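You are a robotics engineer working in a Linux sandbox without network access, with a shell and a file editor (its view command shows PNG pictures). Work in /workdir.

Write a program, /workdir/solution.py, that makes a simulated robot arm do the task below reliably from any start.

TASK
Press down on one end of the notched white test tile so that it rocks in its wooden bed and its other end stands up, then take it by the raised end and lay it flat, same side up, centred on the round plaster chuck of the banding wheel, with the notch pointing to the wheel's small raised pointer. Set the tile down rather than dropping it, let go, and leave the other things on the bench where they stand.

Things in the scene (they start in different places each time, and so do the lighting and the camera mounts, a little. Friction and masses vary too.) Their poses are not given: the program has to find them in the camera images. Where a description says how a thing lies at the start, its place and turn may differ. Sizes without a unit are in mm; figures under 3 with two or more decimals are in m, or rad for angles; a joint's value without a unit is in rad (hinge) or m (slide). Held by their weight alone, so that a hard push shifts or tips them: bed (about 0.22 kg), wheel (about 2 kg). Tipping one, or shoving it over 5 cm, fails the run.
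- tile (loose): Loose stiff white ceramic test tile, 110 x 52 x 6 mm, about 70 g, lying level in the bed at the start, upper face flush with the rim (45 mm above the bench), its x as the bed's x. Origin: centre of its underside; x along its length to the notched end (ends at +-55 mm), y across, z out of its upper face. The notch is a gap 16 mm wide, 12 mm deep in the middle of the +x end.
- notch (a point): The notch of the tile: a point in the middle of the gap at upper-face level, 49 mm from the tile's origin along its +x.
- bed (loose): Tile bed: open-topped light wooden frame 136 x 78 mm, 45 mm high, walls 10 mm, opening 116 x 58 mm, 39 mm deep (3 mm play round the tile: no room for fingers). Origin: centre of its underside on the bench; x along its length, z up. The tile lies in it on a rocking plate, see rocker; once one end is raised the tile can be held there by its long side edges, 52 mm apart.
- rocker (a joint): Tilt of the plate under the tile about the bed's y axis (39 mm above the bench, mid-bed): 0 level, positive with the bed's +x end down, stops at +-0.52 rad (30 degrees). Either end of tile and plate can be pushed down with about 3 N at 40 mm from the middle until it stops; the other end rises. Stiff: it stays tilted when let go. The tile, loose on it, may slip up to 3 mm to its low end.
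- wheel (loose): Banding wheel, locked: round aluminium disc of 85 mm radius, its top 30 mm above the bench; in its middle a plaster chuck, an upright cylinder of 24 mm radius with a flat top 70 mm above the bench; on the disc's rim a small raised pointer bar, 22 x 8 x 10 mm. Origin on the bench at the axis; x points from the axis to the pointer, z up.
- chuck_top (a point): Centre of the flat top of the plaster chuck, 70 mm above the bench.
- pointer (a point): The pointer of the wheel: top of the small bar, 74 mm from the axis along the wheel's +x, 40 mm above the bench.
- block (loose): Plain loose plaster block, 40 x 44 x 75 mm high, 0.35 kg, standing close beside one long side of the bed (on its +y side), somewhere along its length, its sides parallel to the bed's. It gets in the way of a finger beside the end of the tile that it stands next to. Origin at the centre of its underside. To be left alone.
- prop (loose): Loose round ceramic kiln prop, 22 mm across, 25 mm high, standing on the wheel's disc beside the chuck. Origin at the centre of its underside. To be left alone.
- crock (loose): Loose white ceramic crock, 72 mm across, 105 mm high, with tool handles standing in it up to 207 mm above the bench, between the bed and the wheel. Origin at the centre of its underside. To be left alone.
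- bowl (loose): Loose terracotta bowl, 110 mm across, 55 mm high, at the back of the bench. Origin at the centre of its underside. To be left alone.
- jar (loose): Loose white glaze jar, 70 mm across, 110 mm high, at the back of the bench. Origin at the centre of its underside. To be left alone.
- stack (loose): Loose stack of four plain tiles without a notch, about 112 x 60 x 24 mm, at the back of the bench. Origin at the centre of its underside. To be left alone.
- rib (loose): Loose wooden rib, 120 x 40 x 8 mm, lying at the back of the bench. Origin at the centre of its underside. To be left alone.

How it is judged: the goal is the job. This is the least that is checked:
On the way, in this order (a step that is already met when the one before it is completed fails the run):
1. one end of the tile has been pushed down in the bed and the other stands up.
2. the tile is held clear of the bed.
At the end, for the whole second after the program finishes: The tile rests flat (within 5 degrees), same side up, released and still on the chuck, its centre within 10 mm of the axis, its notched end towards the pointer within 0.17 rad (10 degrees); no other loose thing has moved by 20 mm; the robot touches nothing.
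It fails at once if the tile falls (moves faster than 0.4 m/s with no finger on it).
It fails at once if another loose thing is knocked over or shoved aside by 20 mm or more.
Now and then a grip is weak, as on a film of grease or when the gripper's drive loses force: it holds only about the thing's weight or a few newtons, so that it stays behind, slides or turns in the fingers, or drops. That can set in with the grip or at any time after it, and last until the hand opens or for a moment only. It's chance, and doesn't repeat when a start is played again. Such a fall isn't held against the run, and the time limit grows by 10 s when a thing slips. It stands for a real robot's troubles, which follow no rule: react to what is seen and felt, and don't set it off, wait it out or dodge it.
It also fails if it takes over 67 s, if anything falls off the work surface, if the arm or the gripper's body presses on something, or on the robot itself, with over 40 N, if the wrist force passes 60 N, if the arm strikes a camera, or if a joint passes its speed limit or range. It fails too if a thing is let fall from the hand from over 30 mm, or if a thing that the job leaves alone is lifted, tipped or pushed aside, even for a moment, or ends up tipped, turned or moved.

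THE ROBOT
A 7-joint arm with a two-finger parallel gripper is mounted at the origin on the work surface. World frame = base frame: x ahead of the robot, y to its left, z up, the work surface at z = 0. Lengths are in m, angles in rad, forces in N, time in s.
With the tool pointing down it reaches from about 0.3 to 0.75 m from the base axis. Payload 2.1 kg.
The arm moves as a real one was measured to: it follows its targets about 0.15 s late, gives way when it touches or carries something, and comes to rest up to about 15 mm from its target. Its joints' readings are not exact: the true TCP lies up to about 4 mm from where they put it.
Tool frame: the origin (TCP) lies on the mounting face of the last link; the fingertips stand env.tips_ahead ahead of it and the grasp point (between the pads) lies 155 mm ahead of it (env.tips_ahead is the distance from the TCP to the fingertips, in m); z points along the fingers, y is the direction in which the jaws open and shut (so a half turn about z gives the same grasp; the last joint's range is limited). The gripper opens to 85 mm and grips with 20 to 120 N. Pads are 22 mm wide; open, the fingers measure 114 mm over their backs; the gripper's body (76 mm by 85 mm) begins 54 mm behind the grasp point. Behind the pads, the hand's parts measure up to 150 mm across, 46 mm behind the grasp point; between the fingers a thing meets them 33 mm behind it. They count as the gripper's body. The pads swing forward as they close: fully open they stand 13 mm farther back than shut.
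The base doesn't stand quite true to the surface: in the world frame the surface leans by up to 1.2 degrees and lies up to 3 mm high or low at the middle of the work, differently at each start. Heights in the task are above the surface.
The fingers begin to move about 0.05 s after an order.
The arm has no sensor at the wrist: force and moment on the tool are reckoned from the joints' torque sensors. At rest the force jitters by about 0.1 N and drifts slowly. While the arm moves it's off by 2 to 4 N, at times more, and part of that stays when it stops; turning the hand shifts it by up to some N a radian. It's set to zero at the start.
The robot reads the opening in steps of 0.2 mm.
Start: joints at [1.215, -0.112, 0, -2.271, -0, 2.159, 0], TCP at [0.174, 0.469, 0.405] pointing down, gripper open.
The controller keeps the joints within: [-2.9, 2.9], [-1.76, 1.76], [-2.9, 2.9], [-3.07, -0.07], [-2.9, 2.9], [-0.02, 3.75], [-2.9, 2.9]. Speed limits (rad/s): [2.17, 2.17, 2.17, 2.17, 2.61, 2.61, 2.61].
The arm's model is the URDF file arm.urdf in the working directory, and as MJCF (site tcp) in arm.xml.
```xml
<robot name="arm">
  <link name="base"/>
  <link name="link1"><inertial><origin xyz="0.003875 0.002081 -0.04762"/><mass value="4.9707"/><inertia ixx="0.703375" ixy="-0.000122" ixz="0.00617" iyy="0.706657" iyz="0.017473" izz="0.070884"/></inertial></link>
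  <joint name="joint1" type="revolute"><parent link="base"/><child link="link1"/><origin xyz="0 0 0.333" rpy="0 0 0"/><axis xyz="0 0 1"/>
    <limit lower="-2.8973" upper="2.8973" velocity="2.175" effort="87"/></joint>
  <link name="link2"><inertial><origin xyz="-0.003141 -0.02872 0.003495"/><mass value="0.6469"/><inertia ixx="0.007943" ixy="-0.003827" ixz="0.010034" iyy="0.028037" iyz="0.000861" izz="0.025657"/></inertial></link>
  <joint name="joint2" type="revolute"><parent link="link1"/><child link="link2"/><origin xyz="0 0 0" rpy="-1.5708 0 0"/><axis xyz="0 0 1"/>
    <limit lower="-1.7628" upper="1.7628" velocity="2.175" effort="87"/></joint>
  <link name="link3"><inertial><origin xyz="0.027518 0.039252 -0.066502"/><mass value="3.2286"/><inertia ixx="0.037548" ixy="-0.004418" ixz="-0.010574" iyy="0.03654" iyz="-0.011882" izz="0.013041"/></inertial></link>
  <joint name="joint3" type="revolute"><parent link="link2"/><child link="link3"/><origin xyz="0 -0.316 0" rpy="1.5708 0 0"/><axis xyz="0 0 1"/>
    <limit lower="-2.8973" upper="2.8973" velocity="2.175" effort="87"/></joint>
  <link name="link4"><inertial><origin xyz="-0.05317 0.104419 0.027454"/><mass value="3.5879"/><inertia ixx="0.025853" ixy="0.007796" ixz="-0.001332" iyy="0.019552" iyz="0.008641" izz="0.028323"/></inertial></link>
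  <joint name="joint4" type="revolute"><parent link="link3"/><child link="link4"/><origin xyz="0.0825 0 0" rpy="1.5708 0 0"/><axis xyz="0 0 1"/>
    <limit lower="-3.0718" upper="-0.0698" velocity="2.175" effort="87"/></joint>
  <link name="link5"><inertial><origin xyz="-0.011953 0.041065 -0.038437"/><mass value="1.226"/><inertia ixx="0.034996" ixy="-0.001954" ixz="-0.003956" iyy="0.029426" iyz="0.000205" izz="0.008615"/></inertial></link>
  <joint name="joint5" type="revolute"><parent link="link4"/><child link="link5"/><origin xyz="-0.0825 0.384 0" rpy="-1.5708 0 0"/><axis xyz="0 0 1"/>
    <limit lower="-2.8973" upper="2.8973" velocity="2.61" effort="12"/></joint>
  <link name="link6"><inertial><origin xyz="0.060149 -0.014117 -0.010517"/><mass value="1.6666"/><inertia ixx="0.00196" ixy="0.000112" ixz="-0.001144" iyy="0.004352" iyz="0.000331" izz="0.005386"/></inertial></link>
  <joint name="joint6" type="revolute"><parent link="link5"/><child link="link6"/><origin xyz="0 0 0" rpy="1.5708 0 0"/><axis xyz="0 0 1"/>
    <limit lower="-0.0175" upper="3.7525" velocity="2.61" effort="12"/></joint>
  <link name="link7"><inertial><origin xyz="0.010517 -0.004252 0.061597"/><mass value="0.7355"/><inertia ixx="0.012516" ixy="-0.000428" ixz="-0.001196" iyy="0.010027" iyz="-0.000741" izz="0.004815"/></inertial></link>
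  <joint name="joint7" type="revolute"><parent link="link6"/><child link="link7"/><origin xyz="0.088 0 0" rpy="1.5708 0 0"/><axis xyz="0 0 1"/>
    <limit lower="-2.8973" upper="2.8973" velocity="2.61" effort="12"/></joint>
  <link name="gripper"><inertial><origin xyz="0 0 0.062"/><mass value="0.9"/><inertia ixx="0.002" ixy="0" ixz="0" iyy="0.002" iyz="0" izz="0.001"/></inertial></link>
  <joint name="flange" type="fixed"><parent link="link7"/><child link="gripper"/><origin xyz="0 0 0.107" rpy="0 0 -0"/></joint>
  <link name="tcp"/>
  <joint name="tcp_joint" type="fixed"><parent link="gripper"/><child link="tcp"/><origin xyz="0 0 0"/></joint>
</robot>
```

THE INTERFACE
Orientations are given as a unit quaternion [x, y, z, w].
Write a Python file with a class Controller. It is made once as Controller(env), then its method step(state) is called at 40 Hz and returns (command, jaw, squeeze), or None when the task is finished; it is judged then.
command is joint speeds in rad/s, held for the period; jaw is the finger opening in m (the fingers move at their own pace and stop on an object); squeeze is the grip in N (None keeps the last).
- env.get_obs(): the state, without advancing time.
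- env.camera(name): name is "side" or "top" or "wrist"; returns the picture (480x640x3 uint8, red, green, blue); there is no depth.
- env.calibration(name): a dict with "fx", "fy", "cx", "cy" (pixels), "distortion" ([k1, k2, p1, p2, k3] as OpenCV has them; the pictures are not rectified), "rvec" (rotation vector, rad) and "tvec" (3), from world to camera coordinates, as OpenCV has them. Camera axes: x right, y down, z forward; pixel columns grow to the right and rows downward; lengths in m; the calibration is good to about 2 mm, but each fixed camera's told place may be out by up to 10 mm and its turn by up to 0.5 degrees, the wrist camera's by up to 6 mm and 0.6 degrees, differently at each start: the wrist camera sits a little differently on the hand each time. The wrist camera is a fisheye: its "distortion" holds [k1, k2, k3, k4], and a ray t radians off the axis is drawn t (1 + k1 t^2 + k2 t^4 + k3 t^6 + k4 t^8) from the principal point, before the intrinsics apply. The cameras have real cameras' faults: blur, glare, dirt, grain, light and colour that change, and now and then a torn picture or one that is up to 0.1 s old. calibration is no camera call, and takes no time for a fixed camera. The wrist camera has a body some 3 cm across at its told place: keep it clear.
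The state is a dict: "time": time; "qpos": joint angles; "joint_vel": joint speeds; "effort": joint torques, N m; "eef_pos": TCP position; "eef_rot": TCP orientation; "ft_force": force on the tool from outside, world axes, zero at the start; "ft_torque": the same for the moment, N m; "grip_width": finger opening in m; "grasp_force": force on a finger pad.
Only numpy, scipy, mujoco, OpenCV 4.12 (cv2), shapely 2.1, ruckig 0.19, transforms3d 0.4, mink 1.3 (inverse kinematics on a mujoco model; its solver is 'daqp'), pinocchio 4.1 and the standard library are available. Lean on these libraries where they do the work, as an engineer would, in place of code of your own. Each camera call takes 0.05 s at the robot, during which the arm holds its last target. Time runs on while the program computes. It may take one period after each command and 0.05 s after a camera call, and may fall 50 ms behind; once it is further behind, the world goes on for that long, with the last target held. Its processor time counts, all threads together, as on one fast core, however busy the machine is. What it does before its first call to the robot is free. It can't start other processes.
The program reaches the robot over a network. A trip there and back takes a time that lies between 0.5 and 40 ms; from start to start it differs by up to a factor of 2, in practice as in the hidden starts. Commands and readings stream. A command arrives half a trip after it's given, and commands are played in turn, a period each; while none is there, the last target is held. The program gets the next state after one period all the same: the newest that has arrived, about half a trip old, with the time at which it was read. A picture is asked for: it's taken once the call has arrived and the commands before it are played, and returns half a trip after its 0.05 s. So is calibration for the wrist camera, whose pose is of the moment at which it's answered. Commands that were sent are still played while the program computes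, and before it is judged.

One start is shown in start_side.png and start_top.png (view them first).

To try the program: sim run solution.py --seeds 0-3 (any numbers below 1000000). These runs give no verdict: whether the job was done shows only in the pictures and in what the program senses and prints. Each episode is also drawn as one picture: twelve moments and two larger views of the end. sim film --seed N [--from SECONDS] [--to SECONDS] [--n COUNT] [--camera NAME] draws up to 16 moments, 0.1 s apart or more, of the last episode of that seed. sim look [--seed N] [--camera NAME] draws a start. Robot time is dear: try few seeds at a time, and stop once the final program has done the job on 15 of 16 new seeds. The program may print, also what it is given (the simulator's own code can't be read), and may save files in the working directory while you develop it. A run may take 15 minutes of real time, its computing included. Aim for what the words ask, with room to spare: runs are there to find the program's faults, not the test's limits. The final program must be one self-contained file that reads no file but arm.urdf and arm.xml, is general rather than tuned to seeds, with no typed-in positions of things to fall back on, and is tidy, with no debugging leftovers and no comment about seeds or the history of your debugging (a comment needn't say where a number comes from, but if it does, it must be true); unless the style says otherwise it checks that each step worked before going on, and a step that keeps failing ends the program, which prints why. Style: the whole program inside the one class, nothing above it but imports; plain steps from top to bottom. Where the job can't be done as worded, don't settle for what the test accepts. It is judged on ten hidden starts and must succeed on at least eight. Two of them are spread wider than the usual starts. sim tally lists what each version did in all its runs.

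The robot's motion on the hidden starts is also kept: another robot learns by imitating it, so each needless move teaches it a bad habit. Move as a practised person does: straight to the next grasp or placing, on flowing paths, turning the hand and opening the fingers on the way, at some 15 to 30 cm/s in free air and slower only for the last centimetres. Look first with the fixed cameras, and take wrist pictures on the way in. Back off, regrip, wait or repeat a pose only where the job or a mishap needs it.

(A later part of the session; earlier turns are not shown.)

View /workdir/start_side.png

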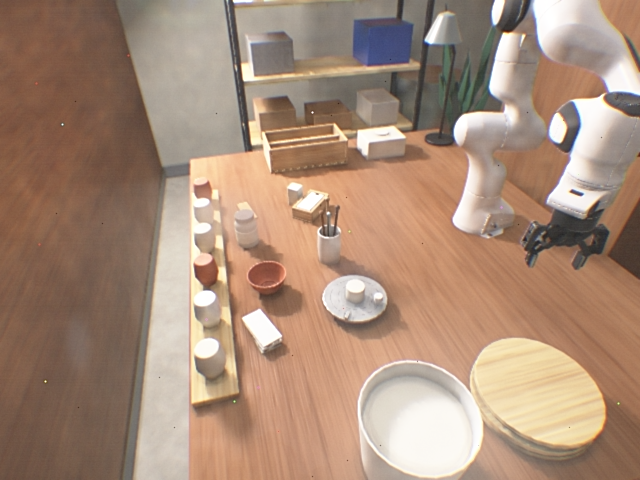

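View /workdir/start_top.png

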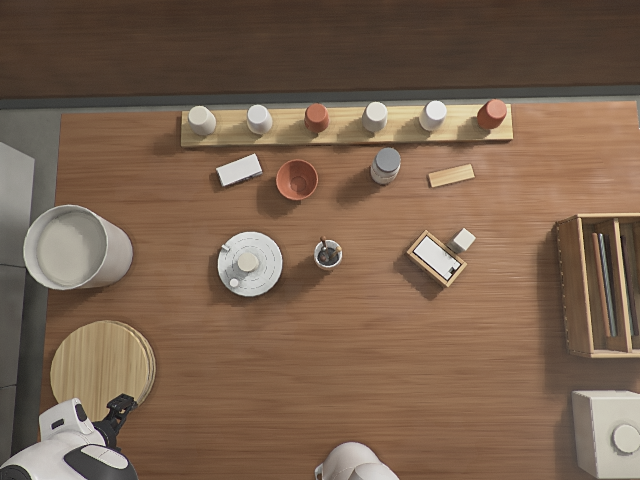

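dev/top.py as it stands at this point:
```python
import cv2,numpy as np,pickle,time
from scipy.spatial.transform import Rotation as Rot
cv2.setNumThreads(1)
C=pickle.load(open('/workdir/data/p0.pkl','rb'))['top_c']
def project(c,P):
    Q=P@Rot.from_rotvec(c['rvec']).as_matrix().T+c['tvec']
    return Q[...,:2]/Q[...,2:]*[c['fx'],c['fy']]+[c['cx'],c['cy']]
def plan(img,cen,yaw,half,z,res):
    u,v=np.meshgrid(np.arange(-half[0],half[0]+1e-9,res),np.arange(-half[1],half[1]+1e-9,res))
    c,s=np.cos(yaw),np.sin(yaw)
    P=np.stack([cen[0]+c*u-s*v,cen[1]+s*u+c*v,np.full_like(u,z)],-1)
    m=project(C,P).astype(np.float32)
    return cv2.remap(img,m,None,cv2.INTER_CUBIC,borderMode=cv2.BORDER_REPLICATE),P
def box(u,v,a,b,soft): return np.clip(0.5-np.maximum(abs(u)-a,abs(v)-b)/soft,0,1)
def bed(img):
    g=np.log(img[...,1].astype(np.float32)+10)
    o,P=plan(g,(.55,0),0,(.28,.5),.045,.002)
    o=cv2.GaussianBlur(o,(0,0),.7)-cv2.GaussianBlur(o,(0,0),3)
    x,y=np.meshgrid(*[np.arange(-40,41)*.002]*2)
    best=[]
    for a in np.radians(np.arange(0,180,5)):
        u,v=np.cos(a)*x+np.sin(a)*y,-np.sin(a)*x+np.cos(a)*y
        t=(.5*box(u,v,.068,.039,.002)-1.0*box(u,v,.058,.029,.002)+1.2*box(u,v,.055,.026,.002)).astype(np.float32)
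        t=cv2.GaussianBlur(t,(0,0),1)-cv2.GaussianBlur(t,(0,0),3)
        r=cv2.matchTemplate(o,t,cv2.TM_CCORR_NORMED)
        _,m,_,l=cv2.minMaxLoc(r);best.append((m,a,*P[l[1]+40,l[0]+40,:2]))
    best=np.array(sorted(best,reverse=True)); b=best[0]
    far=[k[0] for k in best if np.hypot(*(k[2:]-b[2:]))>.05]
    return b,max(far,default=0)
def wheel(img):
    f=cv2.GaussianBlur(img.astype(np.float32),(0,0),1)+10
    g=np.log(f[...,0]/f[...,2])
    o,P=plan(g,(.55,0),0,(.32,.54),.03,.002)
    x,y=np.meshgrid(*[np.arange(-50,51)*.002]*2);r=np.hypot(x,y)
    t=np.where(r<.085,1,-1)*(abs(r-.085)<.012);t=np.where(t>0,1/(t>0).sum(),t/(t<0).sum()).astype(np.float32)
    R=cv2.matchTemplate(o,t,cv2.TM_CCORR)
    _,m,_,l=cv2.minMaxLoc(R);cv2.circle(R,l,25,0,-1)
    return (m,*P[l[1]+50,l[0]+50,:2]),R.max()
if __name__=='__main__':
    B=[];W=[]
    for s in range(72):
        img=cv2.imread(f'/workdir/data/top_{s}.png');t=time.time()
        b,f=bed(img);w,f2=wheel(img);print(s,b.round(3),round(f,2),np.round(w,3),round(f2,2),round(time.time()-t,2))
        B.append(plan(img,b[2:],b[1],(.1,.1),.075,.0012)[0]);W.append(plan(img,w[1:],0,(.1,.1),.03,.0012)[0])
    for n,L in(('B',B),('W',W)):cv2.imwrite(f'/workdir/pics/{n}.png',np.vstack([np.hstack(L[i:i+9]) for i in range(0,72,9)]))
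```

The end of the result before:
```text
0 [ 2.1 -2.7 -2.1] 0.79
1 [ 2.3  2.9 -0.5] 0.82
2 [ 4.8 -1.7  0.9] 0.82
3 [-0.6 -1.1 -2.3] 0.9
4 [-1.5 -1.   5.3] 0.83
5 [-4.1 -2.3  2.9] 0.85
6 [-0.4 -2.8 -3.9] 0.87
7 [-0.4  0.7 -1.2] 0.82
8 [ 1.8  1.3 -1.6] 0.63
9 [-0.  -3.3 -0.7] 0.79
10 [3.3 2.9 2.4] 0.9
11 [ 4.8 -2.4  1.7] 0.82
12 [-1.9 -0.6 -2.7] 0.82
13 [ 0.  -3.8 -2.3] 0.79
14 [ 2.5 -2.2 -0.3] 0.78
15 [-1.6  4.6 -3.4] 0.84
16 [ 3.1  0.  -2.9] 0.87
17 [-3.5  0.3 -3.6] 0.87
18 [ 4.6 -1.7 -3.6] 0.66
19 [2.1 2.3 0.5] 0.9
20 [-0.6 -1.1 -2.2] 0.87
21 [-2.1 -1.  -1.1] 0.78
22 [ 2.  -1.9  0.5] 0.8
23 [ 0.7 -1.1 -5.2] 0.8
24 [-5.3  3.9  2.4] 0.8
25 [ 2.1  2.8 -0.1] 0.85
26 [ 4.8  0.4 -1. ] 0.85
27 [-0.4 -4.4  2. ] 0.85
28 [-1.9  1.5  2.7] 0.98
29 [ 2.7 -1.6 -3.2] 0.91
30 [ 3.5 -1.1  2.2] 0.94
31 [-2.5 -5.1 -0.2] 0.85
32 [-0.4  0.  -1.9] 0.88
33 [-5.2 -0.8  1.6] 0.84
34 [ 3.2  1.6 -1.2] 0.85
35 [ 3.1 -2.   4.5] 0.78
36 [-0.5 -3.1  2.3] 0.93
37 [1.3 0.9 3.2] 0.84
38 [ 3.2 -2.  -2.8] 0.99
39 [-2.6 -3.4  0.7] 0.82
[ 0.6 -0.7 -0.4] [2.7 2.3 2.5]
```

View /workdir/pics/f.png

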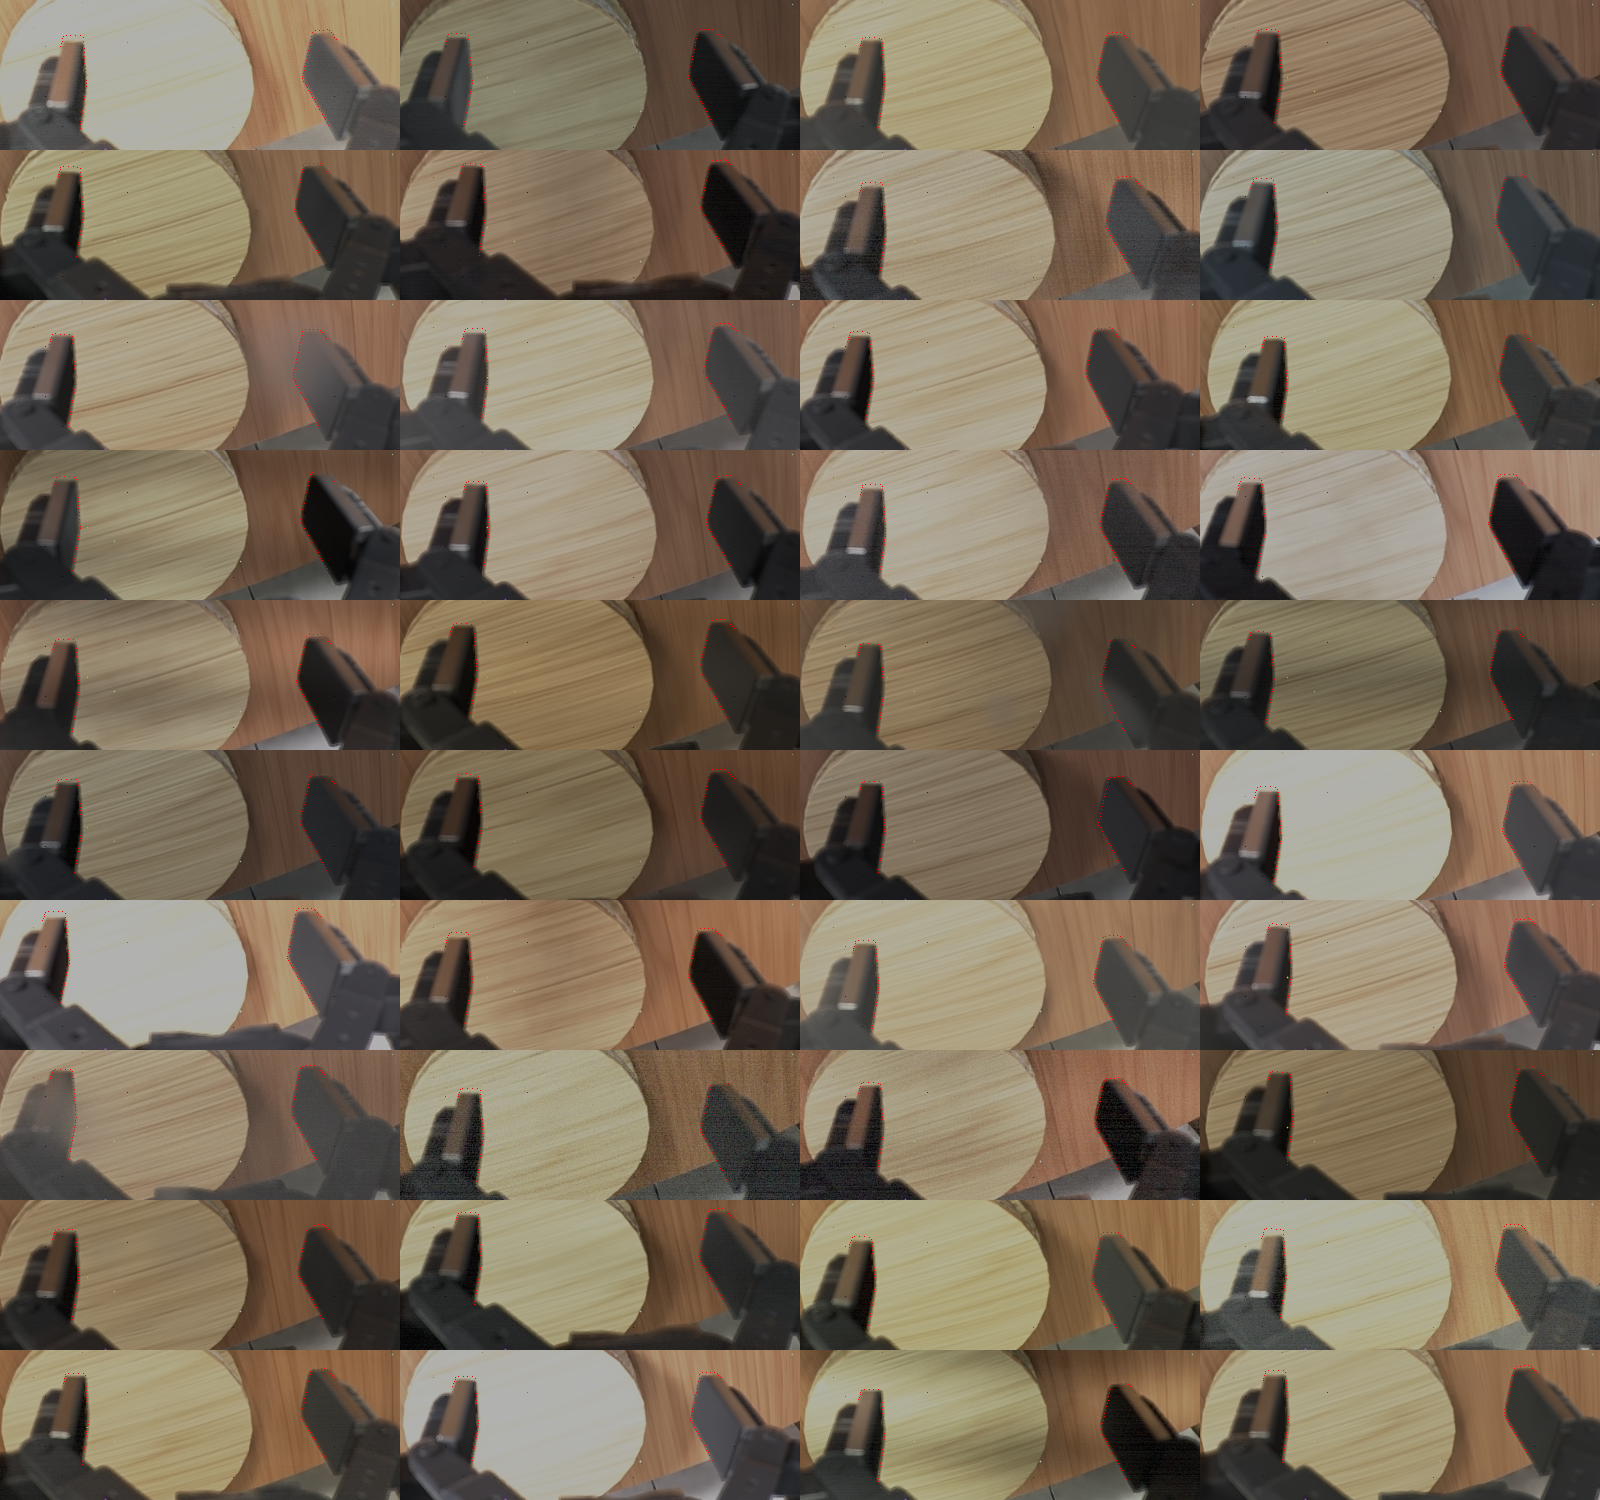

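```bash
cd /workdir; cat > solution.py <<'E'
import itertools
from types import SimpleNamespace

import cv2
import mink
import mujoco
import numpy as np
from scipy.interpolate import BSpline
from scipy.ndimage import gaussian_filter1d, maximum_filter1d
from scipy.spatial.transform import Rotation


class Controller:
    """Rocks the tile up in its bed, takes it by the raised end and lays it on the chuck.

    Poses are 4x4 matrices in the world frame. The hand frame has its origin between the
    fingertips at the tile's width, z up along the hand and y along the jaws. A hand
    "vector" is (x, y, z, yaw, pitch, roll), its yaw unwrapped to suit the last joint.
    """

    class GiveUp(Exception):
        """A step kept failing."""

    PERIOD = 0.025
    TILE = np.array([0.110, 0.052, 0.006])
    PIVOT_Z, RIM_Z, ROCK = 0.039, 0.045, 0.52
    DISC_R, DISC_Z, CHUCK_R, CHUCK_Z = 0.085, 0.030, 0.024, 0.070
    BLOCK = np.array([0.040, 0.044, 0.075])
    PRESS_AT, GRIP_AT = 0.037, 0.042        # from the tile's middle
    OPENING, SQUEEZE = 0.070, 45.0
    CRUISE, ACCEL = 0.28, 0.8
    LEVER = np.array([1, 1, 1, 0.17, 0.25, 0.25])       # metres of path per unit of a hand vector
    JOINT_SPEED = 0.85 * np.array([2.17, 2.17, 2.17, 2.17, 2.61, 2.61, 2.61])
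    JOINT_LAG = np.array([0.135, 0.16, 0.14, 0.16, 0.13, 0.13, 0.13])
    JOINT_INERTIA = np.array([0.008, 0.014, 0.008, 0.008, 0.004, 0.006, 0.006])
    JOINT_FRICTION = np.array([0.009, 0.008, 0.009, 0.014, 0.015, 0.026, 0.018])
    WHITE = np.array([-0.5, 0, 1], np.float32)          # colour mix that sets white off from wood
    GREEN = np.array([0, 1, 0], np.float32)

    def __init__(self, env):
        cv2.setNumThreads(1)
        self.env = env
        model = mujoco.MjModel.from_xml_path("arm.xml")
        self.arm = mink.Configuration(model)
        self.tool_task = mink.FrameTask("tcp", "site", position_cost=1.0, orientation_cost=1.0)
        self.posture_task = mink.PostureTask(model, cost=0.0)
        self.joint_limits = [mink.ConfigurationLimit(model, min_distance_from_limits=0.05)]
        self.hand_in_tcp = self.frame(z=self.tips_ahead(self.TILE[1]), roll=np.pi)
        self.jaw, self.squeeze = 0.085, self.SQUEEZE
        self.held = None                    # the tile's pose in the hand frame while it is carried

        self.state = env.get_obs()
        self.target = self.state["qpos"].copy()
        self.arm.update(self.target)
        self.history = [(self.state["time"], self.target.copy())]
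        self.rate = self.trim = np.zeros(7)
        self.picture_next = False
        self.ref = self.vector(self.hand())
        self.script = self.job()

    def step(self, state):
        self.state = state
        try:
            next(self.script)
        except StopIteration:
            return None
        except self.GiveUp as why:
            print(f"Giving up: {why}")
            return None
        return self.servo(), self.jaw, self.squeeze

    # ------------------------------------------------------------------ the job

    def job(self):
        self.calibrate_wrist_camera()
        self.survey()
        yield from self.rock_tile()
        yield from self.close_on_tile()
        yield from self.carry_to_chuck()
        yield from self.let_go()

    def rock_tile(self):
        """Press the end that stands by the block, then arc over to the end that has risen."""
        self.plan = self.choose_rocking()
        self.jaw = 0.0
        sightings = []
        touched = yield from self.move(self.press_pose, rise=0, drop=0.17, slow=0.035, creep=0.045, touch=9.0,
                                       looks=[-0.21, -0.15, -0.10], look=lambda v: self.sight_bed(v, sightings))
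        print('press', touched, self.vector(self.hand()), self.press_pose()[:3, 3])
        self.tile = self.tile_in_bed(-self.plan.end * self.ROCK)
        yield from self.move(self.grip_pose, rise=0.075, drop=0.055, slow=0.008, creep=0.04, touch=8.0,
                             opening=self.OPENING, looks=[-0.07, -0.035], look=self.sight_rocked_tile)

    def close_on_tile(self):
        yield from self.wait(0.1)
        self.jaw = 0.0
        yield from self.wait(0.5)
        self.held = np.linalg.inv(self.hand()) @ self.tile
        print('grip', self.state['grip_width'], self.state['grasp_force'], self.vector(self.held))
        _, _, _, yaw, _, _ = self.vector(self.held)
        x, _, z, _, pitch, _ = self.vector(self.held)
        self.held = self.frame(x, 0, z, np.pi * round(yaw / np.pi), pitch)

    def carry_to_chuck(self):
        sightings = []

        def look(view):
            self.sight_held_tile(view)
            if np.linalg.norm((self.ref[:3] - self.wheel[:3, 3])[:2]) < 0.14:
                self.sight_wheel(view, sightings)

        touched = yield from self.move(lambda: self.frame(z=-0.008) @ self.lay_pose(self.held), rise=0.11, drop=0.14,
                                       slow=0.02, creep=0.025, touch=3.5,
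                                       looks=[0.04, 0.14, -0.17, -0.115, -0.07], look=look)
        print('lay', touched, self.vector(self.hand()), self.lay_pose(self.held)[:3, 3])

    def let_go(self):
        self.jaw = self.OPENING + 0.005
        yield from self.wait(0.3)
        self.held = None
        clear = self.frame(z=0.08) @ self.frame(*self.ref)
        yield from self.move(lambda: clear, rise=0, drop=0)
        self.wrist_view()

    # ------------------------------------------------------------------ where the hand has to be

    def tile_in_bed(self, tilt):
        return self.bed @ self.frame(z=self.PIVOT_Z, pitch=tilt)

    def press_pose(self, plan=None):
        """Shut fingertips a little deeper than the pressed end can go."""
        plan = plan or self.plan
        depth = self.RIM_Z - np.tan(self.ROCK) * (self.PRESS_AT - 0.011) - 0.005
        return (self.bed @ self.frame(-plan.end * self.PRESS_AT, 0, depth, pitch=plan.end * plan.press_lean)
                @ self.frame(yaw=plan.flip))

    def grip_pose(self, plan=None, tile=None):
        plan = plan or self.plan
        tile = self.tile if tile is None else tile
        return (tile @ self.frame(plan.along, 0, self.TILE[2] / 2, pitch=plan.lean)
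                @ self.frame(z=-plan.bite, yaw=plan.flip))

    def lay_pose(self, held):
        return self.wheel @ self.frame(z=self.CHUCK_Z) @ np.linalg.inv(held)

    def choose_rocking(self):
        """Pick the end to raise and the hand's turn and lean that leave most room for least turning."""
        block_x = (np.linalg.inv(self.bed) @ self.block)[0, 3]
        ends = [end for end in (1, -1) if end * block_x < 0.004]
        plans = []
        for end, flip, press_lean, lean in itertools.product(ends, (0, np.pi), (0, 0.26), (0.52, 0.39, 0.26, 0.13)):
            plan = SimpleNamespace(end=end, flip=flip, press_lean=press_lean, along=end * self.GRIP_AT,
                                   lean=end * lean, bite=0.0105)
            tile = self.tile_in_bed(-end * self.ROCK)
            grip = self.grip_pose(plan, tile)
            camera_over_tile = end * np.cos(flip) > 0
            plan.cost = (self.route_cost([(self.press_pose(plan), 0.0), (grip, self.OPENING),
                                          (self.lay_pose(np.linalg.inv(grip) @ tile), self.OPENING)])
                         + 1.5 * (not camera_over_tile) + press_lean + 2 * abs(lean - 0.26))
            plans.append(plan)
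        return min(plans, key=lambda plan: plan.cost)

    def route_cost(self, stops):
        """Turning needed to visit (hand pose, opening) stops, plus penalties for want of room or reach."""
        cost, yaw = 0.0, self.ref[3]
        for pose, opening in stops:
            goal = self.vector(pose, yaw)
            bearing = np.arctan2(goal[1], goal[0])
            points = self.apply(pose, self.hand_points(opening))
            wrist = self.apply(pose, np.array([0, 0, 0.277])) - [0.088 * np.cos(bearing), 0.088 * np.sin(bearing), 0.333]
            cost += abs(goal[3] - yaw) + 12 * max(abs(goal[3] - bearing) - 2.55, 0)
            cost += 150 * max(np.linalg.norm(wrist) - 0.66, 0)
            cost += 8 * max(1 - self.crock_distance(points).min() / 0.035, 0) ** 2
            cost += 8 * max(1 - self.box_distance(points, self.block, self.BLOCK).min() / 0.010, 0) ** 2
            yaw = goal[3]
        return cost

    # ------------------------------------------------------------------ first look

    def calibrate_wrist_camera(self):
        """Correct the camera's told place on the hand by where it sees the open fingertips."""
        self.lens = self.env.calibration("wrist")
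        self.state = self.env.get_obs()
        self.eye = self.camera_pose(self.lens) @ self.hand()
        half = self.state["grip_width"] / 2
        tip = self.tips_ahead(self.TILE[1]) - self.tips_ahead(2 * half)
        edges = np.concatenate([
            self.polyline([(-0.010, -half - 0.007, 0.008), (-0.010, -half - 0.007, 0), (-0.010, -half, 0),
                           (0.011, -half, 0), (0.011, -half, 0.025)], 0.0015),
            self.polyline([(0.011, half, 0.030), (0.011, half, 0), (-0.010, half, 0),
                           (-0.010, half + 0.007, 0), (-0.010, half + 0.007, 0.008)], 0.0015)])
        shifts = [self.frame(x, y, tip + z) for x, y, z in self.grid(0.008, 0.001, (-0.005, 0, 0.005))]
        for _ in range(4):
            view = SimpleNamespace(pose=self.eye, lens=self.lens, hidden=None)
            dark = -self.channel(self.env.camera("wrist"), np.array([1, 0, 0], np.float32))
            seen, support = self.fit(view, dark, edges, self.search(view, dark, edges, shifts), [0.005] * 3 + [0] * 3)
            if support > 0.5:
                self.eye = self.eye @ seen @ self.frame(z=-tip)
                return
        raise self.GiveUp("the wrist camera does not show the fingertips")

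    def top_view(self):
        lens = self.env.calibration("top")
        a, b, c = (self.env.camera("top") for _ in range(3))
        self.state = self.env.get_obs()
        median = np.maximum(np.minimum(a, b), np.minimum(np.maximum(a, b), c))
        return SimpleNamespace(image=median, pose=self.camera_pose(lens), lens=lens, hidden=None)

    def survey(self):
        """Find bed, block, wheel and crock in the top picture."""
        for _ in range(3):
            top = self.top_view()
            smooth = np.log(cv2.GaussianBlur(top.image.astype(np.float32), (0, 0), 0.7) + 10)
            top.light, top.pale = smooth[..., 1].copy(), smooth[..., 2] - smooth[..., 0]
            if self.find_bed(top) and self.find_wheel(top):
                self.find_block(top)
                self.find_crock(top)
                self.first_view = top
                return
        raise self.GiveUp("the top camera does not show the bed and the wheel")

    def find_bed(self, top):
        """Match the pattern of rim, dark gap and tile at every turn."""
        plan, places = self.plan_view(top, top.light, self.frame(0.55, 0, self.RIM_Z), (0.30, 0.52), 0.002)
        plan = self.band_pass(plan)
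        x, y = np.meshgrid(*[np.arange(-40, 41) * 0.002] * 2)
        matches = []
        for yaw in np.radians(np.arange(0, 180, 5)):
            u, v = abs(np.cos(yaw) * x + np.sin(yaw) * y), abs(np.cos(yaw) * y - np.sin(yaw) * x)
            pattern = sum(shade * np.clip(0.5 - np.maximum(u - a, v - b) / 0.002, 0, 1)
                          for shade, a, b in ((0.5, 0.068, 0.039), (-1.0, 0.058, 0.029), (1.2, 0.055, 0.026)))
            scores = cv2.matchTemplate(plan, self.band_pass(pattern.astype(np.float32)), cv2.TM_CCORR_NORMED)
            _, score, _, (col, row) = cv2.minMaxLoc(scores)
            matches.append((score, *places[row + 40, col + 40, :2], yaw))
        score, x, y, yaw = max(matches)
        self.bed, _ = self.fit(top, self.channel(top.image, self.GREEN), self.bed_edges(),
                               self.frame(x, y, 0, yaw), [0.002, 0.002, 0, 0.05, 0, 0], reaches=(1.5, 1.5))
        return score > 0.4

    def find_block(self, top):
        """The block and the notch together tell which way the bed's x points."""
        options = []
        for bed in (self.bed, self.bed @ self.frame(yaw=np.pi)):
            poses = [bed @ self.frame(x, y) for x in np.arange(-0.07, 0.071, 0.002) for y in np.arange(0.062, 0.085, 0.002)]
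            edges = self.box_edges(top, bed @ self.frame(y=0.07), self.BLOCK)
            scores = self.edge_scores(top, self.channel(top.image, self.WHITE), edges, np.array(poses))
            notch = self.plan_view(top, top.light, bed @ self.frame(0.051, 0, self.RIM_Z), (0.004, 0.006), 0.002)[0]
            options.append((scores.max() - 5 * notch.mean(), bed, poses[scores.argmax()], scores.max(), notch.mean()))
        self.dbg = [o[3:] for o in options]
        _, self.bed, self.block, *_ = max(options, key=lambda option: option[0])

    def find_wheel(self, top):
        score, (x, y, _) = self.find_rings(top, top.pale, self.DISC_Z, [(0.073, 0.085, 1), (0.085, 0.097, -1)],
                                           lambda places: abs(places[..., 1]) < 0.45)
        self.wheel, _ = self.fit(top, self.channel(top.image, self.WHITE), self.disc_edges(), self.frame(x, y),
                                 [0.003, 0.003, 0, 0, 0, 0], reaches=(2, 2))
        self.pointer_votes = np.zeros(360)
        self.sight_pointer(top)
        return score > 0.06

    def find_crock(self, top):
        """A white ring round a darker inside, somewhere between the bed and the wheel."""
        low, high = sorted([self.bed[1, 3], self.wheel[1, 3]])

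        def between(places):
            apart = [np.linalg.norm(places[..., :2] - thing[:2, 3], axis=-1) for thing in (self.bed, self.wheel)]
            return (places[..., 1] > low) & (places[..., 1] < high) & (apart[0] > 0.09) & (apart[1] > 0.11)

        _, place = self.find_rings(top, top.light + top.pale, 0.105,
                                   [(0, 0.026, -0.5), (0.030, 0.036, 1), (0.040, 0.050, -0.5)], between)
        self.crock = place[:2]

    def find_rings(self, top, image, height, rings, allowed):
        """Best place for a round pattern of (inner radius, outer radius, weight) rings."""
        plan, places = self.plan_view(top, image, self.frame(0.55, 0, height), (0.36, 0.56), 0.002)
        radius = np.hypot(*np.meshgrid(*[np.arange(-50, 51) * 0.002] * 2))
        masks = [((radius >= inner) & (radius < outer), weight) for inner, outer, weight in rings]
        pattern = sum(mask * weight / mask.sum() for mask, weight in masks).astype(np.float32)
        places = places[50:-50, 50:-50]
        scores = np.where(allowed(places), cv2.matchTemplate(plan, pattern, cv2.TM_CCORR), -np.inf)
        return scores.max(), places.reshape(-1, 3)[scores.argmax()]

    # ------------------------------------------------------------------ closer looks with the wrist camera

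    def wrist_view(self):
        image = self.env.camera("wrist")
        self.state = self.env.get_obs()
        exposed = self.state["qpos"] - 0.05 * self.state["joint_vel"]
        tcp = mink.Configuration(self.arm.model, exposed).get_transform_frame_to_world("tcp", "site")
        hand = tcp.as_matrix() @ self.hand_in_tcp
        view = SimpleNamespace(image=image, lens=self.lens, hand=hand, pose=self.eye @ np.linalg.inv(hand),
                               hidden=np.zeros(image.shape[:2], np.float32))
        for part in self.hand_parts(self.state["grip_width"])[:-2]:
            self.hide(view, self.apply(hand, part))
        return view

    def hide(self, view, corners):
        hull = cv2.convexHull(self.project(view, corners).astype(np.int32))
        cv2.fillConvexPoly(view.hidden, hull, 1)
        cv2.polylines(view.hidden, [hull], True, 1, 9)

    def sight_bed(self, view, sightings):
        image, edges = self.channel(view.image, self.GREEN), self.bed_edges()
        poses = [self.frame(*shift) @ self.bed for shift in self.grid(0.012 if sightings else 0.028, 0.002)]
        bed, support = self.fit(view, image, edges, self.search(view, image, edges, poses), [0.01, 0.01, 0.01, 0.05, 0, 0])
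        print('bed', self.vector(bed), support)
        if support > 0.5:
            sightings.append(self.vector(bed, self.vector(self.bed)[3], free=True))
            bed = self.frame(*np.median(sightings, axis=0))
            self.block = bed @ np.linalg.inv(self.bed) @ self.block
            self.bed = bed

    def sight_rocked_tile(self, view):
        image = self.channel(view.image, self.WHITE)
        tile, support = self.fit(view, image, self.tile_edges(view, self.tile), self.tile,
                                 [0.003, 0.003, 0.002, 0.02, 0.05, 0], reaches=(8, 5, 3))
        print('rocked', self.vector(np.linalg.inv(self.bed) @ tile), support)
        if support > 0.5:
            self.tile = tile

    def sight_held_tile(self, view):
        image = self.channel(view.image, self.WHITE)
        tile = view.hand @ self.held
        tile, support = self.fit(view, image, self.tile_edges(view, tile), tile,
                                 [0.003, 0.002, 0.002, 0.02, 0.05, 0], reaches=(8, 5, 3))
        print('held', self.vector(np.linalg.inv(view.hand) @ tile), support)

    def sight_wheel(self, view, sightings):
        self.hide(view, self.apply(view.hand @ self.held, self.box_corners(self.TILE)))
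        image, edges = self.channel(view.image, self.WHITE), self.disc_edges()
        poses = [self.frame(*shift) @ self.wheel for shift in self.grid(0.012 if sightings else 0.028, 0.002)]
        wheel, support = self.fit(view, image, edges, self.search(view, image, edges, poses), [0.01, 0.01, 0.01, 0, 0, 0],
                                  reaches=(8, 5, 3))
        print('wheel', self.vector(wheel), support)
        if support > 0.5:
            sightings.append(wheel[:3, 3].copy())
            self.wheel = wheel
            self.sight_pointer(view)
            self.wheel[:3, 3] = np.median(sightings, axis=0)
            print('  ', self.vector(self.wheel)[3])

    def sight_pointer(self, view):
        """Vote for the bearing at which the disc's rim shows two radial edges 8 mm apart."""
        radius, bearing = np.meshgrid(np.linspace(0.068, 0.082, 8), np.radians(np.arange(360)))
        points = self.wheel[:3, 3] + np.stack([radius * np.cos(bearing), radius * np.sin(bearing),
                                               np.full_like(radius, self.DISC_Z + 0.007)], -1)
        pixels = self.project(view, points)
        shade = self.sample(view.image.mean(2, dtype=np.float32), pixels)
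        slope = np.roll(shade, -1, 0) - np.roll(shade, 1, 0)
        edge = abs(np.median(slope, axis=1)) * self.visible(view, pixels).all(1)
        wide = maximum_filter1d(edge, 3, mode="wrap")
        votes = gaussian_filter1d(np.sqrt(np.roll(wide, 3) * np.roll(wide, -3)), 1.5, mode="wrap")
        self.pointer_votes += votes / (np.percentile(edge, 85) + 2)
        self.wheel = self.frame(*self.wheel[:3, 3], np.radians(self.pointer_votes.argmax()))

    # ------------------------------------------------------------------ fitting outlines to pictures

    def bed_edges(self):
        """The level tile's outline and the rim's inner edge."""
        around = np.array([(1, -1), (1, 1), (-1, 1), (-1, -1), (1, -1)])
        tile = self.polyline([(*corner, self.RIM_Z) for corner in around * self.TILE[:2] / 2])
        rim = self.polyline([(*corner, self.RIM_Z) for corner in around[::-1] * (0.058, 0.029)], 0.008)
        return np.concatenate([tile[abs(tile[:, 0, 1]) > 0.010], rim])

    def disc_edges(self):
        bearing = np.linspace(0, 2 * np.pi, 120, endpoint=False)[:, None] + [0, 0.01]
        return np.stack([self.DISC_R * np.cos(bearing), self.DISC_R * np.sin(bearing),
                         np.full_like(bearing, self.DISC_Z)], -1)

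    def tile_edges(self, view, pose):
        edges = self.box_edges(view, pose, self.TILE, 0.003)
        return edges[(edges[:, 0, 0] < 0) | (abs(edges[:, 0, 1]) > 0.010)]

    def box_edges(self, view, pose, size, spacing=0.004):
        """Silhouette of a box as the view sees it."""
        camera = np.linalg.inv(view.pose @ pose)[:3, 3]
        corners = self.box_corners(size)
        sides = set()
        for face in ((0, 1, 3, 2), (4, 6, 7, 5), (0, 4, 5, 1), (2, 3, 7, 6), (0, 2, 6, 4), (1, 5, 7, 3)):
            a, b, c = corners[list(face[:3])]
            if np.cross(b - a, c - b) @ (camera - a) > 0:
                sides.update(zip(face, face[1:] + face[:1]))
        return np.concatenate([self.polyline(corners[[a, b]], spacing) for a, b in sorted(sides) if (b, a) not in sides])

    @staticmethod
    def polyline(corners, spacing=0.004):
        """Edge samples as pairs of close points; the brighter side is on their left."""
        pairs = []
        for a, b in itertools.pairwise(np.array(corners, float)):
            length = np.linalg.norm(b - a)
            count = max(int(length / spacing), 1)
            points = a + (b - a) * ((np.arange(count) + 0.5) / count)[:, None]
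            pairs.append(np.stack([points, points + (b - a) * 0.001 / length], 1))
        return np.concatenate(pairs)

    def edge_pixels(self, view, edges):
        """Pixels of edge samples, and unit normals towards their brighter side."""
        pixels = self.project(view, edges)
        along = pixels[..., 1, :] - pixels[..., 0, :]
        return pixels[..., 0, :], along[..., ::-1] * [1, -1] / (np.linalg.norm(along, axis=-1, keepdims=True) + 1e-9)

    def edge_scores(self, view, image, edges, poses):
        points = edges[::2].reshape(-1, 3) @ poses[:, :3, :3].transpose(0, 2, 1) + poses[:, None, :3, 3]
        at, normal = self.edge_pixels(view, points.reshape(len(poses), -1, 2, 3))
        rise = self.sample(image, at + 2 * normal) - self.sample(image, at - 2 * normal)
        seen = self.visible(view, at)
        return (np.sign(rise) * np.sqrt(abs(rise)) * seen).sum(1) / (seen.sum(1) + 5)

    def search(self, view, image, edges, poses):
        return poses[self.edge_scores(view, image, edges, np.array(poses)).argmax()]

    def fit(self, view, image, edges, start, spread, reaches=(5, 3, 2)):
        """Refine a pose so that its edges lie on the picture's.

        spread is how far each of the six pose values may be off (0: fixed), reaches how many pixels
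        to look for an edge in each round. Returns the pose and the share of visible edge that agrees.
        """
        free = np.flatnonzero(spread)
        stiffness = np.array(spread, float)[free] ** -2
        change = np.zeros(6)
        for reach in reaches:
            at, normal = self.edge_pixels(view, self.apply(start @ self.frame(*change), edges))
            offsets = np.arange(-reach - 1, reach + 1.01, 0.5)
            profile = self.sample(image, at[:, None] + normal[:, None] * offsets[:, None])
            rise, offsets = profile[:, 4:] - profile[:, :-4], offsets[2:-2]
            peak = np.argmax(rise * np.exp(-0.5 * (offsets / reach) ** 2), 1).clip(1, len(offsets) - 2)
            before, strength, after = (rise[np.arange(len(rise)), peak + i] for i in (-1, 0, 1))
            miss = offsets[peak] + 0.5 * np.clip(0.5 * (before - after) / np.minimum(before - 2 * strength + after, -1e-6), -1, 1)
            seen = self.visible(view, at)
            trust = np.clip(strength / max(0.5 * np.percentile(strength, 70), 4), 0, 1) ** 2 * seen
            nudged = [self.project(view, self.apply(start @ self.frame(*change + 1e-4 * np.eye(6)[i]), edges[:, 0]))
                      for i in free]
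            slope = ((np.array(nudged) - at) * normal).sum(2).T * 1e4
            step = np.zeros(len(free))
            for scale in (reach, reach / 2, reach / 4, max(reach / 8, 0.6)):
                weight = trust / (1 + ((miss - slope @ step) / max(scale, 0.6)) ** 2) ** 2 / 4
                step = np.linalg.solve(slope.T @ (slope * weight[:, None]) + np.diag(stiffness),
                                       slope.T @ (weight * miss) - stiffness * change[free])
            change[free] += step
        agrees = (abs(miss - slope @ step) < 1.5) & (trust > 0.2)
        return start @ self.frame(*change), agrees.sum() / max(seen.sum(), 0.25 * len(seen))

    @staticmethod
    def camera_pose(lens):
        pose = np.eye(4)
        pose[:3, :3], pose[:3, 3] = Rotation.from_rotvec(lens["rvec"]).as_matrix(), lens["tvec"]
        return pose

    def project(self, view, points):
        x, y, z = np.moveaxis(self.apply(view.pose, points), -1, 0)
        k = view.lens["distortion"]
        if len(k) == 4:
            off_axis = np.hypot(x, y) + 1e-12
            angle = np.arctan2(off_axis, z)
            scale = angle * np.polyval([*k[::-1], 1], angle * angle) / off_axis
            u, v = x * scale, y * scale
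        else:
            x, y = x / z, y / z
            r2 = x * x + y * y
            scale = np.polyval([k[4], k[1], k[0], 1], r2) + 2 * (k[2] * y + k[3] * x)
            u, v = x * scale + k[3] * r2, y * scale + k[2] * r2
        return np.stack([u * view.lens["fx"] + view.lens["cx"], v * view.lens["fy"] + view.lens["cy"]], -1)

    def plan_view(self, view, image, centre, half, spacing):
        """The picture resampled on a plane, and the world point of each of its cells."""
        u, v = np.meshgrid(*[np.arange(-h, h + spacing / 2, spacing) for h in half])
        places = self.apply(centre, np.stack([u, v, np.zeros_like(u)], -1))
        return self.sample(image, self.project(view, places)), places

    def visible(self, view, pixels):
        inside = ((pixels > 4) & (pixels < [635, 475])).all(-1)
        if view.hidden is None:
            return inside
        return inside & (self.sample(view.hidden, pixels.reshape(len(pixels), -1, 2)).reshape(inside.shape) < 0.5)

    @staticmethod
    def sample(image, pixels):
        return cv2.remap(image, pixels.astype(np.float32), None, cv2.INTER_LINEAR, borderMode=cv2.BORDER_REPLICATE)

    @staticmethod
    def channel(image, mix):
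        return cv2.GaussianBlur(image.astype(np.float32) @ mix, (0, 0), 0.8)

    @staticmethod
    def band_pass(image):
        return cv2.GaussianBlur(image, (0, 0), 0.8) - cv2.GaussianBlur(image, (0, 0), 3)

    # ------------------------------------------------------------------ shapes and room

    def tips_ahead(self, opening):
        """Distance from the TCP to the fingertips, which swing back as the jaws open."""
        return self.env.tips_ahead - 0.0572 + np.sqrt(0.0575 ** 2 - (opening / 2 - 0.0057) ** 2)

    def hand_parts(self, opening):
        """Eight corners for each part of the hand; the wrist and the camera come last."""
        flange, y = self.tips_ahead(self.TILE[1]), opening / 2
        tip = flange - self.tips_ahead(opening)
        slabs = [   # (z, half depth in x, inner y, outer y) at the lower and the upper end
            ((tip, 0.011, y, y + 0.008), (tip + 0.038, 0.011, y, y + 0.008)),
            ((tip + 0.010, 0.008, y + 0.006, y + 0.014), (tip + 0.036, 0.013, y + 0.004, y + 0.015)),
            ((tip + 0.036, 0.014, y, y + 0.016), (tip + 0.050, 0.014, y, y + 0.032)),
            ((tip + 0.042, 0.020, y - 0.002, y + 0.014), (flange - 0.072, 0.020, 0.004, 0.022)),
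            ((tip + 0.046, 0.012, y + 0.016, y + 0.032), (flange - 0.080, 0.012, 0.045, 0.075))]
        parts = [np.array([(sx * depth, side * across, z) for z, depth, *ys in slab for sx in (-1, 1) for across in ys])
                 for slab in slabs for side in (-1, 1)]
        return np.array(parts + [self.box_corners((0.076, 0.085, 0.085)) + [0, 0, flange - 0.085],
                                 self.box_corners((0.100, 0.100, 0.100)) + [0, 0, flange],
                                 self.box_corners((0.036, 0.036, 0.036)) + [-0.085, -0.024, flange - 0.049]])

    def hand_points(self, opening):
        parts = self.hand_parts(opening)
        if self.held is not None:
            parts = np.concatenate([parts, [self.apply(self.held, self.box_corners(self.TILE))]])
        thirds = np.array([(1, 0), (0.5, 0.5), (0, 1)])
        return (np.kron(thirds, np.kron(thirds, thirds)) @ parts).reshape(-1, 3)

    @staticmethod
    def box_corners(size):
        """Corners of a box whose origin is the centre of its underside."""
        return np.array(list(itertools.product((-0.5, 0.5), (-0.5, 0.5), (0, 1)))) * size

    def box_distance(self, points, pose, size):
        outside = abs(self.apply(np.linalg.inv(pose), points) - [0, 0, size[2] / 2]) - np.array(size) / 2
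        return np.linalg.norm(np.maximum(outside, 0), axis=-1) + np.minimum(outside.max(-1), 0)

    @staticmethod
    def post_distance(points, centre, radius, top):
        beside = np.hypot(points[..., 0] - centre[0], points[..., 1] - centre[1]) - radius
        above = points[..., 2] - top
        return np.hypot(np.maximum(beside, 0), np.maximum(above, 0)) + np.minimum(np.maximum(beside, above), 0)

    def crock_distance(self, points):
        return self.post_distance(points, self.crock, 0.048, 0.207)

    # ------------------------------------------------------------------ moving

    def move(self, goal, rise, drop, slow=0.0, creep=0.05, touch=None, opening=None, looks=(), look=None):
        """One flowing move: up by rise, across, and down by drop onto the hand pose goal().

        The last `slow` metres go at `creep` and end early on a push of `touch` newtons, in which case the
        result is True. The wrist view goes to look() at the path lengths in looks (negative: from the end),
        and the path bends to wherever goal() has gone since. The jaws go to `opening` once risen.
        """
        planned = self.vector(goal(), self.ref[3])
        path = self.choose_path(self.ref, planned, rise, drop, self.jaw if opening is None else opening)
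        times, lengths, path = self.time_path(path, slow, creep)
        looks = sorted(at % lengths[-1] for at in looks)
        wanted, easing, shift = np.zeros(6), np.zeros(6), np.zeros(6)
        clock, forces, start_z = 0.0, [], self.ref[2]
        while clock < times[-1] or abs((wanted - shift) * self.LEVER).max() > 0.0005:
            elapsed = self.PERIOD
            if self.picture_next:
                self.picture_next, before = False, self.state["time"]
                look(self.wrist_view())
                elapsed += min(self.state["time"] - before, 0.1)
                wanted = self.vector(goal(), planned[3], free=True) - planned
            clock += elapsed
            easing += (wanted - easing) * (1 - np.exp(-elapsed / 0.10))
            shift += (easing - shift) * (1 - np.exp(-elapsed / 0.10))
            self.ref = np.array([np.interp(clock, times, column) for column in path.T]) + shift
            done = np.interp(clock, times, lengths)
            if looks and done >= looks[0]:
                looks.pop(0)
                self.picture_next = True
            if opening is not None and self.ref[2] - start_z > 0.6 * rise:
                self.jaw = opening
            forces.append(self.state["ft_force"][2])
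            if touch and lengths[-1] - done > slow:
                free_force = np.median(forces[-10:])
            elif touch and np.mean(forces[-2:]) - free_force > touch:
                self.ref = self.vector(self.hand(), self.ref[3], free=True)
                self.history, self.rate = [], np.zeros(7)
                return True
            yield
        return False

    def wait(self, seconds):
        for _ in range(round(seconds / self.PERIOD)):
            yield

    def choose_path(self, start, goal, rise, drop, opening):
        """The shortest of a family of splines, over or round the crock, that keeps clear of things."""
        up = np.eye(6)[2]
        if rise == drop == 0:
            return np.linspace(start, goal, 100)
        out, back = start + rise * up, goal + drop * up
        way = (back - out)[:2]
        aside = np.array([-way[1], way[0], 0, 0, 0, 0]) / (np.linalg.norm(way) + 1e-9)
        far = np.linalg.norm(way) > 0.12
        paths = []
        for lift, swerve in itertools.product(np.arange(0, 0.21, 0.025), np.arange(-4, 5) * 0.04) if far else [(0, 0)]:
            middle = [out + (back - out) * share + lift * up + swerve * aside for share in (0.3, 0.7) if far]
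            knots = ([start] + [start + 0.25 * rise * up, out] * (rise > 0) + middle
                     + [back, goal + 0.45 * drop * up] * (drop > 0) + [goal])
            spline = BSpline(np.r_[0, 0, np.linspace(0, 1, len(knots) - 1), 1, 1], np.array(knots), 2)
            paths.append(spline(np.linspace(0, 1, 241)))
        points = self.hand_points(opening)[::2]
        best, best_cost = None, np.inf
        for length, path in sorted(((np.linalg.norm(np.diff(path[:, :3], axis=0), axis=1).sum(), path) for path in paths),
                                   key=lambda option: option[0]):
            if length > best_cost:
                break
            probe = path[::8]
            turns = Rotation.from_euler("ZYX", probe[:, 3:]).as_matrix()
            cloud = points @ turns.transpose(0, 2, 1) + probe[:, None, :3]
            from_ends = np.minimum(*[np.linalg.norm(probe[:, :3] - end[:3], axis=1) for end in (start, goal)])
            shortfall = np.minimum(0.04, 0.4 * from_ends) - self.crock_distance(cloud).min(1)
            radius = np.hypot(probe[:, 0], probe[:, 1])
            overreach = np.maximum(0.33 - radius, radius - max(radius[0], radius[-1], 0.62))
            cost = length + 20 * (max(shortfall.max(), 0) + max(overreach.max(), 0))
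            if cost < best_cost:
                best, best_cost = path, cost
        return best

    def time_path(self, path, slow, creep):
        """Times, lengths and vectors along a path, as fast as speed, bends and the final creep allow."""
        steps = np.diff(path, axis=0) * self.LEVER
        spans = np.linalg.norm(steps, axis=1) + 1e-9
        lengths = np.r_[0, np.cumsum(spans)]
        bend = np.r_[0, np.linalg.norm(np.diff(steps / spans[:, None], axis=0), axis=1) / spans[1:], 0]
        speed = np.minimum(self.CRUISE, np.sqrt(self.ACCEL / (bend + 1e-6)))
        if slow:
            speed = np.minimum(speed, creep + 2.5 * np.maximum(lengths[-1] - lengths - slow, 0))
        speed[[0, -1]] = 0
        for i in range(len(spans)):
            speed[i + 1] = min(speed[i + 1], np.sqrt(speed[i] ** 2 + 2 * self.ACCEL * spans[i]))
        for i in reversed(range(len(spans))):
            speed[i] = min(speed[i], np.sqrt(speed[i + 1] ** 2 + 2 * self.ACCEL * spans[i]))
        passing = 0.06 + np.r_[0, np.cumsum(2 * spans / (speed[1:] + speed[:-1]))]
        times = np.arange(0, passing[-1] + 0.07, 0.01)
        timed = np.array([np.interp(times, passing, column) for column in (lengths, *path.T)])
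        timed = gaussian_filter1d(timed, 4, axis=1, mode="nearest")
        return times, timed[0], timed[1:].T

    def servo(self):
        """Joint speeds that keep the arm on self.ref in spite of its lag and friction."""
        q = self.arm.q
        self.tool_task.set_target(mink.SE3.from_matrix(self.frame(*self.ref) @ np.linalg.inv(self.hand_in_tcp)))
        self.posture_task.set_cost(0.002 * np.array([0, 0, 1, 0, 0, 0, 10 * max(abs(q[6]) - 2.5, 0)]))
        self.posture_task.set_target(np.clip(q, -2.5, 2.5) * np.eye(7)[6])
        for _ in range(2):
            self.arm.integrate_inplace(mink.solve_ik(self.arm, [self.tool_task, self.posture_task], 1.0, "daqp",
                                                     damping=2e-5, limits=self.joint_limits), 1.0)
        q, now = self.arm.q, self.state["time"]
        then, previous = self.history[-1] if self.history else (now, q)
        elapsed = max(now - then, self.PERIOD)
        rate = (q - previous) / elapsed
        accel, self.rate = (rate - self.rate) / elapsed, rate
        self.history = self.history[-8:] + [(now, q)]
        times, joints = zip(*self.history)
        error = np.array([np.interp(now - 0.05, times, column) for column in np.transpose(joints)]) - self.state["qpos"]
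        self.trim = np.clip(self.trim + 2.5 * np.clip(error, -0.01, 0.01) * elapsed, -0.03, 0.03)
        lead = self.JOINT_LAG + 0.035 * self.picture_next       # the target stands still during a picture
        target = (q + lead * rate + self.JOINT_INERTIA * np.clip(accel, -5, 5)
                  + self.JOINT_FRICTION * np.tanh(rate / 0.02) + 0.6 * error + self.trim)
        target = np.clip(target, *(self.arm.model.jnt_range + [0.02, -0.02]).T)
        speed = (target - self.target) / self.PERIOD
        speed /= max(abs(speed / self.JOINT_SPEED).max(), 1)
        self.target = self.target + speed * self.PERIOD
        return speed

    # ------------------------------------------------------------------ poses

    def hand(self):
        tcp = np.eye(4)
        tcp[:3, :3], tcp[:3, 3] = Rotation.from_quat(self.state["eef_rot"]).as_matrix(), self.state["eef_pos"]
        return tcp @ self.hand_in_tcp

    @staticmethod
    def frame(x=0.0, y=0.0, z=0.0, yaw=0.0, pitch=0.0, roll=0.0):
        (cy, cp, cr), (sy, sp, sr) = np.cos([yaw, pitch, roll]), np.sin([yaw, pitch, roll])
        return np.array([[cy * cp, cy * sp * sr - sy * cr, cy * sp * cr + sy * sr, x],
                         [sy * cp, sy * sp * sr + cy * cr, sy * sp * cr - cy * sr, y],
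                         [-sp, cp * sr, cp * cr, z],
                         [0, 0, 0, 1]])

    @staticmethod
    def vector(pose, near=0.0, free=False):
        yaw, pitch, roll = Rotation.from_matrix(pose[:3, :3]).as_euler("ZYX")
        near = near if free else np.arctan2(pose[1, 3], pose[0, 3])
        return np.array([*pose[:3, 3], near + (yaw - near + np.pi) % (2 * np.pi) - np.pi, pitch, roll])

    @staticmethod
    def apply(pose, points):
        return points @ pose[:3, :3].T + pose[:3, 3]

    @staticmethod
    def grid(reach, spacing, heights=(0.0,)):
        steps = np.arange(-reach, reach + spacing / 2, spacing)
        return itertools.product(steps, steps, heights)
E
cat > dev/off.py <<'E'
import sys;sys.path.insert(0,'/workdir')
import pickle,time,cv2,numpy as np
from solution import Controller
np.set_printoptions(precision=3,suppress=True,linewidth=200)
P=pickle.load(open('/workdir/data/p0.pkl','rb'))
class Env:
    tips_ahead=.1734
    def __init__(s,k): s.k=k
    def get_obs(s): return P['obs']
    def calibration(s,n): return P[n+'_c']
    def camera(s,n): return cv2.imread(f'/workdir/data/{n}_{s.k if n=="top" else s.k%40}.png')[...,::-1].copy()
if __name__=='__main__':
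    O=[];N=int(sys.argv[1])
    for k in range(N,N+72):
        c=Controller(Env(k));t=time.time();c.calibrate_wrist_camera();t1=time.time();c.survey();t2=time.time();p=c.choose_rocking();t3=time.time()
        v=c.pointer_votes;a=v.argmax();second=np.roll(v,-a)[12:-12].max()
        print(k,(np.linalg.inv(c.bed)@c.block)[:2,3],np.ravel(c.dbg),'ptr %.1f %.1f'%(v.max(),second),c.crock,p.end,round(p.flip),p.press_lean,p.lean,'%.1f'%p.cost,np.round([t1-t,t2-t1,t3-t2],2))
        top=c.first_view;im=cv2.resize(top.image[...,::-1],None,fx=2,fy=2,interpolation=cv2.INTER_CUBIC)
        def dr(X,col,r=0):
            for u in c.project(top,X.reshape(-1,3)): cv2.circle(im,tuple(np.int32(u*2+1)),r,col,-1)
        dr(c.apply(c.block,c.box_edges(top,c.block,c.BLOCK))[:,0],(0,0,255));dr(c.apply(c.bed,np.array([.049,0,.045])),(0,255,0),2)
        dr(c.apply(c.wheel,np.array([[.055,0,.04],[.095,0,.04]])),(0,0,255),2);dr(np.array([*c.crock,.105]),(0,255,0),3)
        cr=lambda X:(lambda u:cv2.getRectSubPix(im,(w,140),(float(u[0]),float(u[1]))))(c.project(top,np.array(X))*2)
        w=120;A=cr((c.bed[:3,3]+c.block[:3,3])/2+[0,0,.05]);w=90;B=cr(c.wheel[:3,3]);w=60;C=cr([*c.crock,.105]);O.append(np.hstack([A,B,C])[15:-15])
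    cv2.imwrite('pics/o.png',np.vstack([np.hstack(O[i:i+6]) for i in range(0,72,6)]))
E
python dev/off.py 0
```

View /workdir/pics/o.png

```text
Traceback (most recent call last):
  File "/workdir/dev/off.py", line 15, in <module>
    c=Controller(Env(k));t=time.time();c.calibrate_wrist_camera();t1=time.time();c.survey();t2=time.time();p=c.choose_rocking();t3=time.time()
                                       ~~~~~~~~~~~~~~~~~~~~~~~~^^
  File "/workdir/solution.py", line 200, in calibrate_wrist_camera
    raise self.GiveUp("the wrist camera does not show the fingertips")
solution.Controller.GiveUp: the wrist camera does not show the fingertips
```

```text
The path /workdir/pics/o.png does not exist. Please provide a valid path.
```

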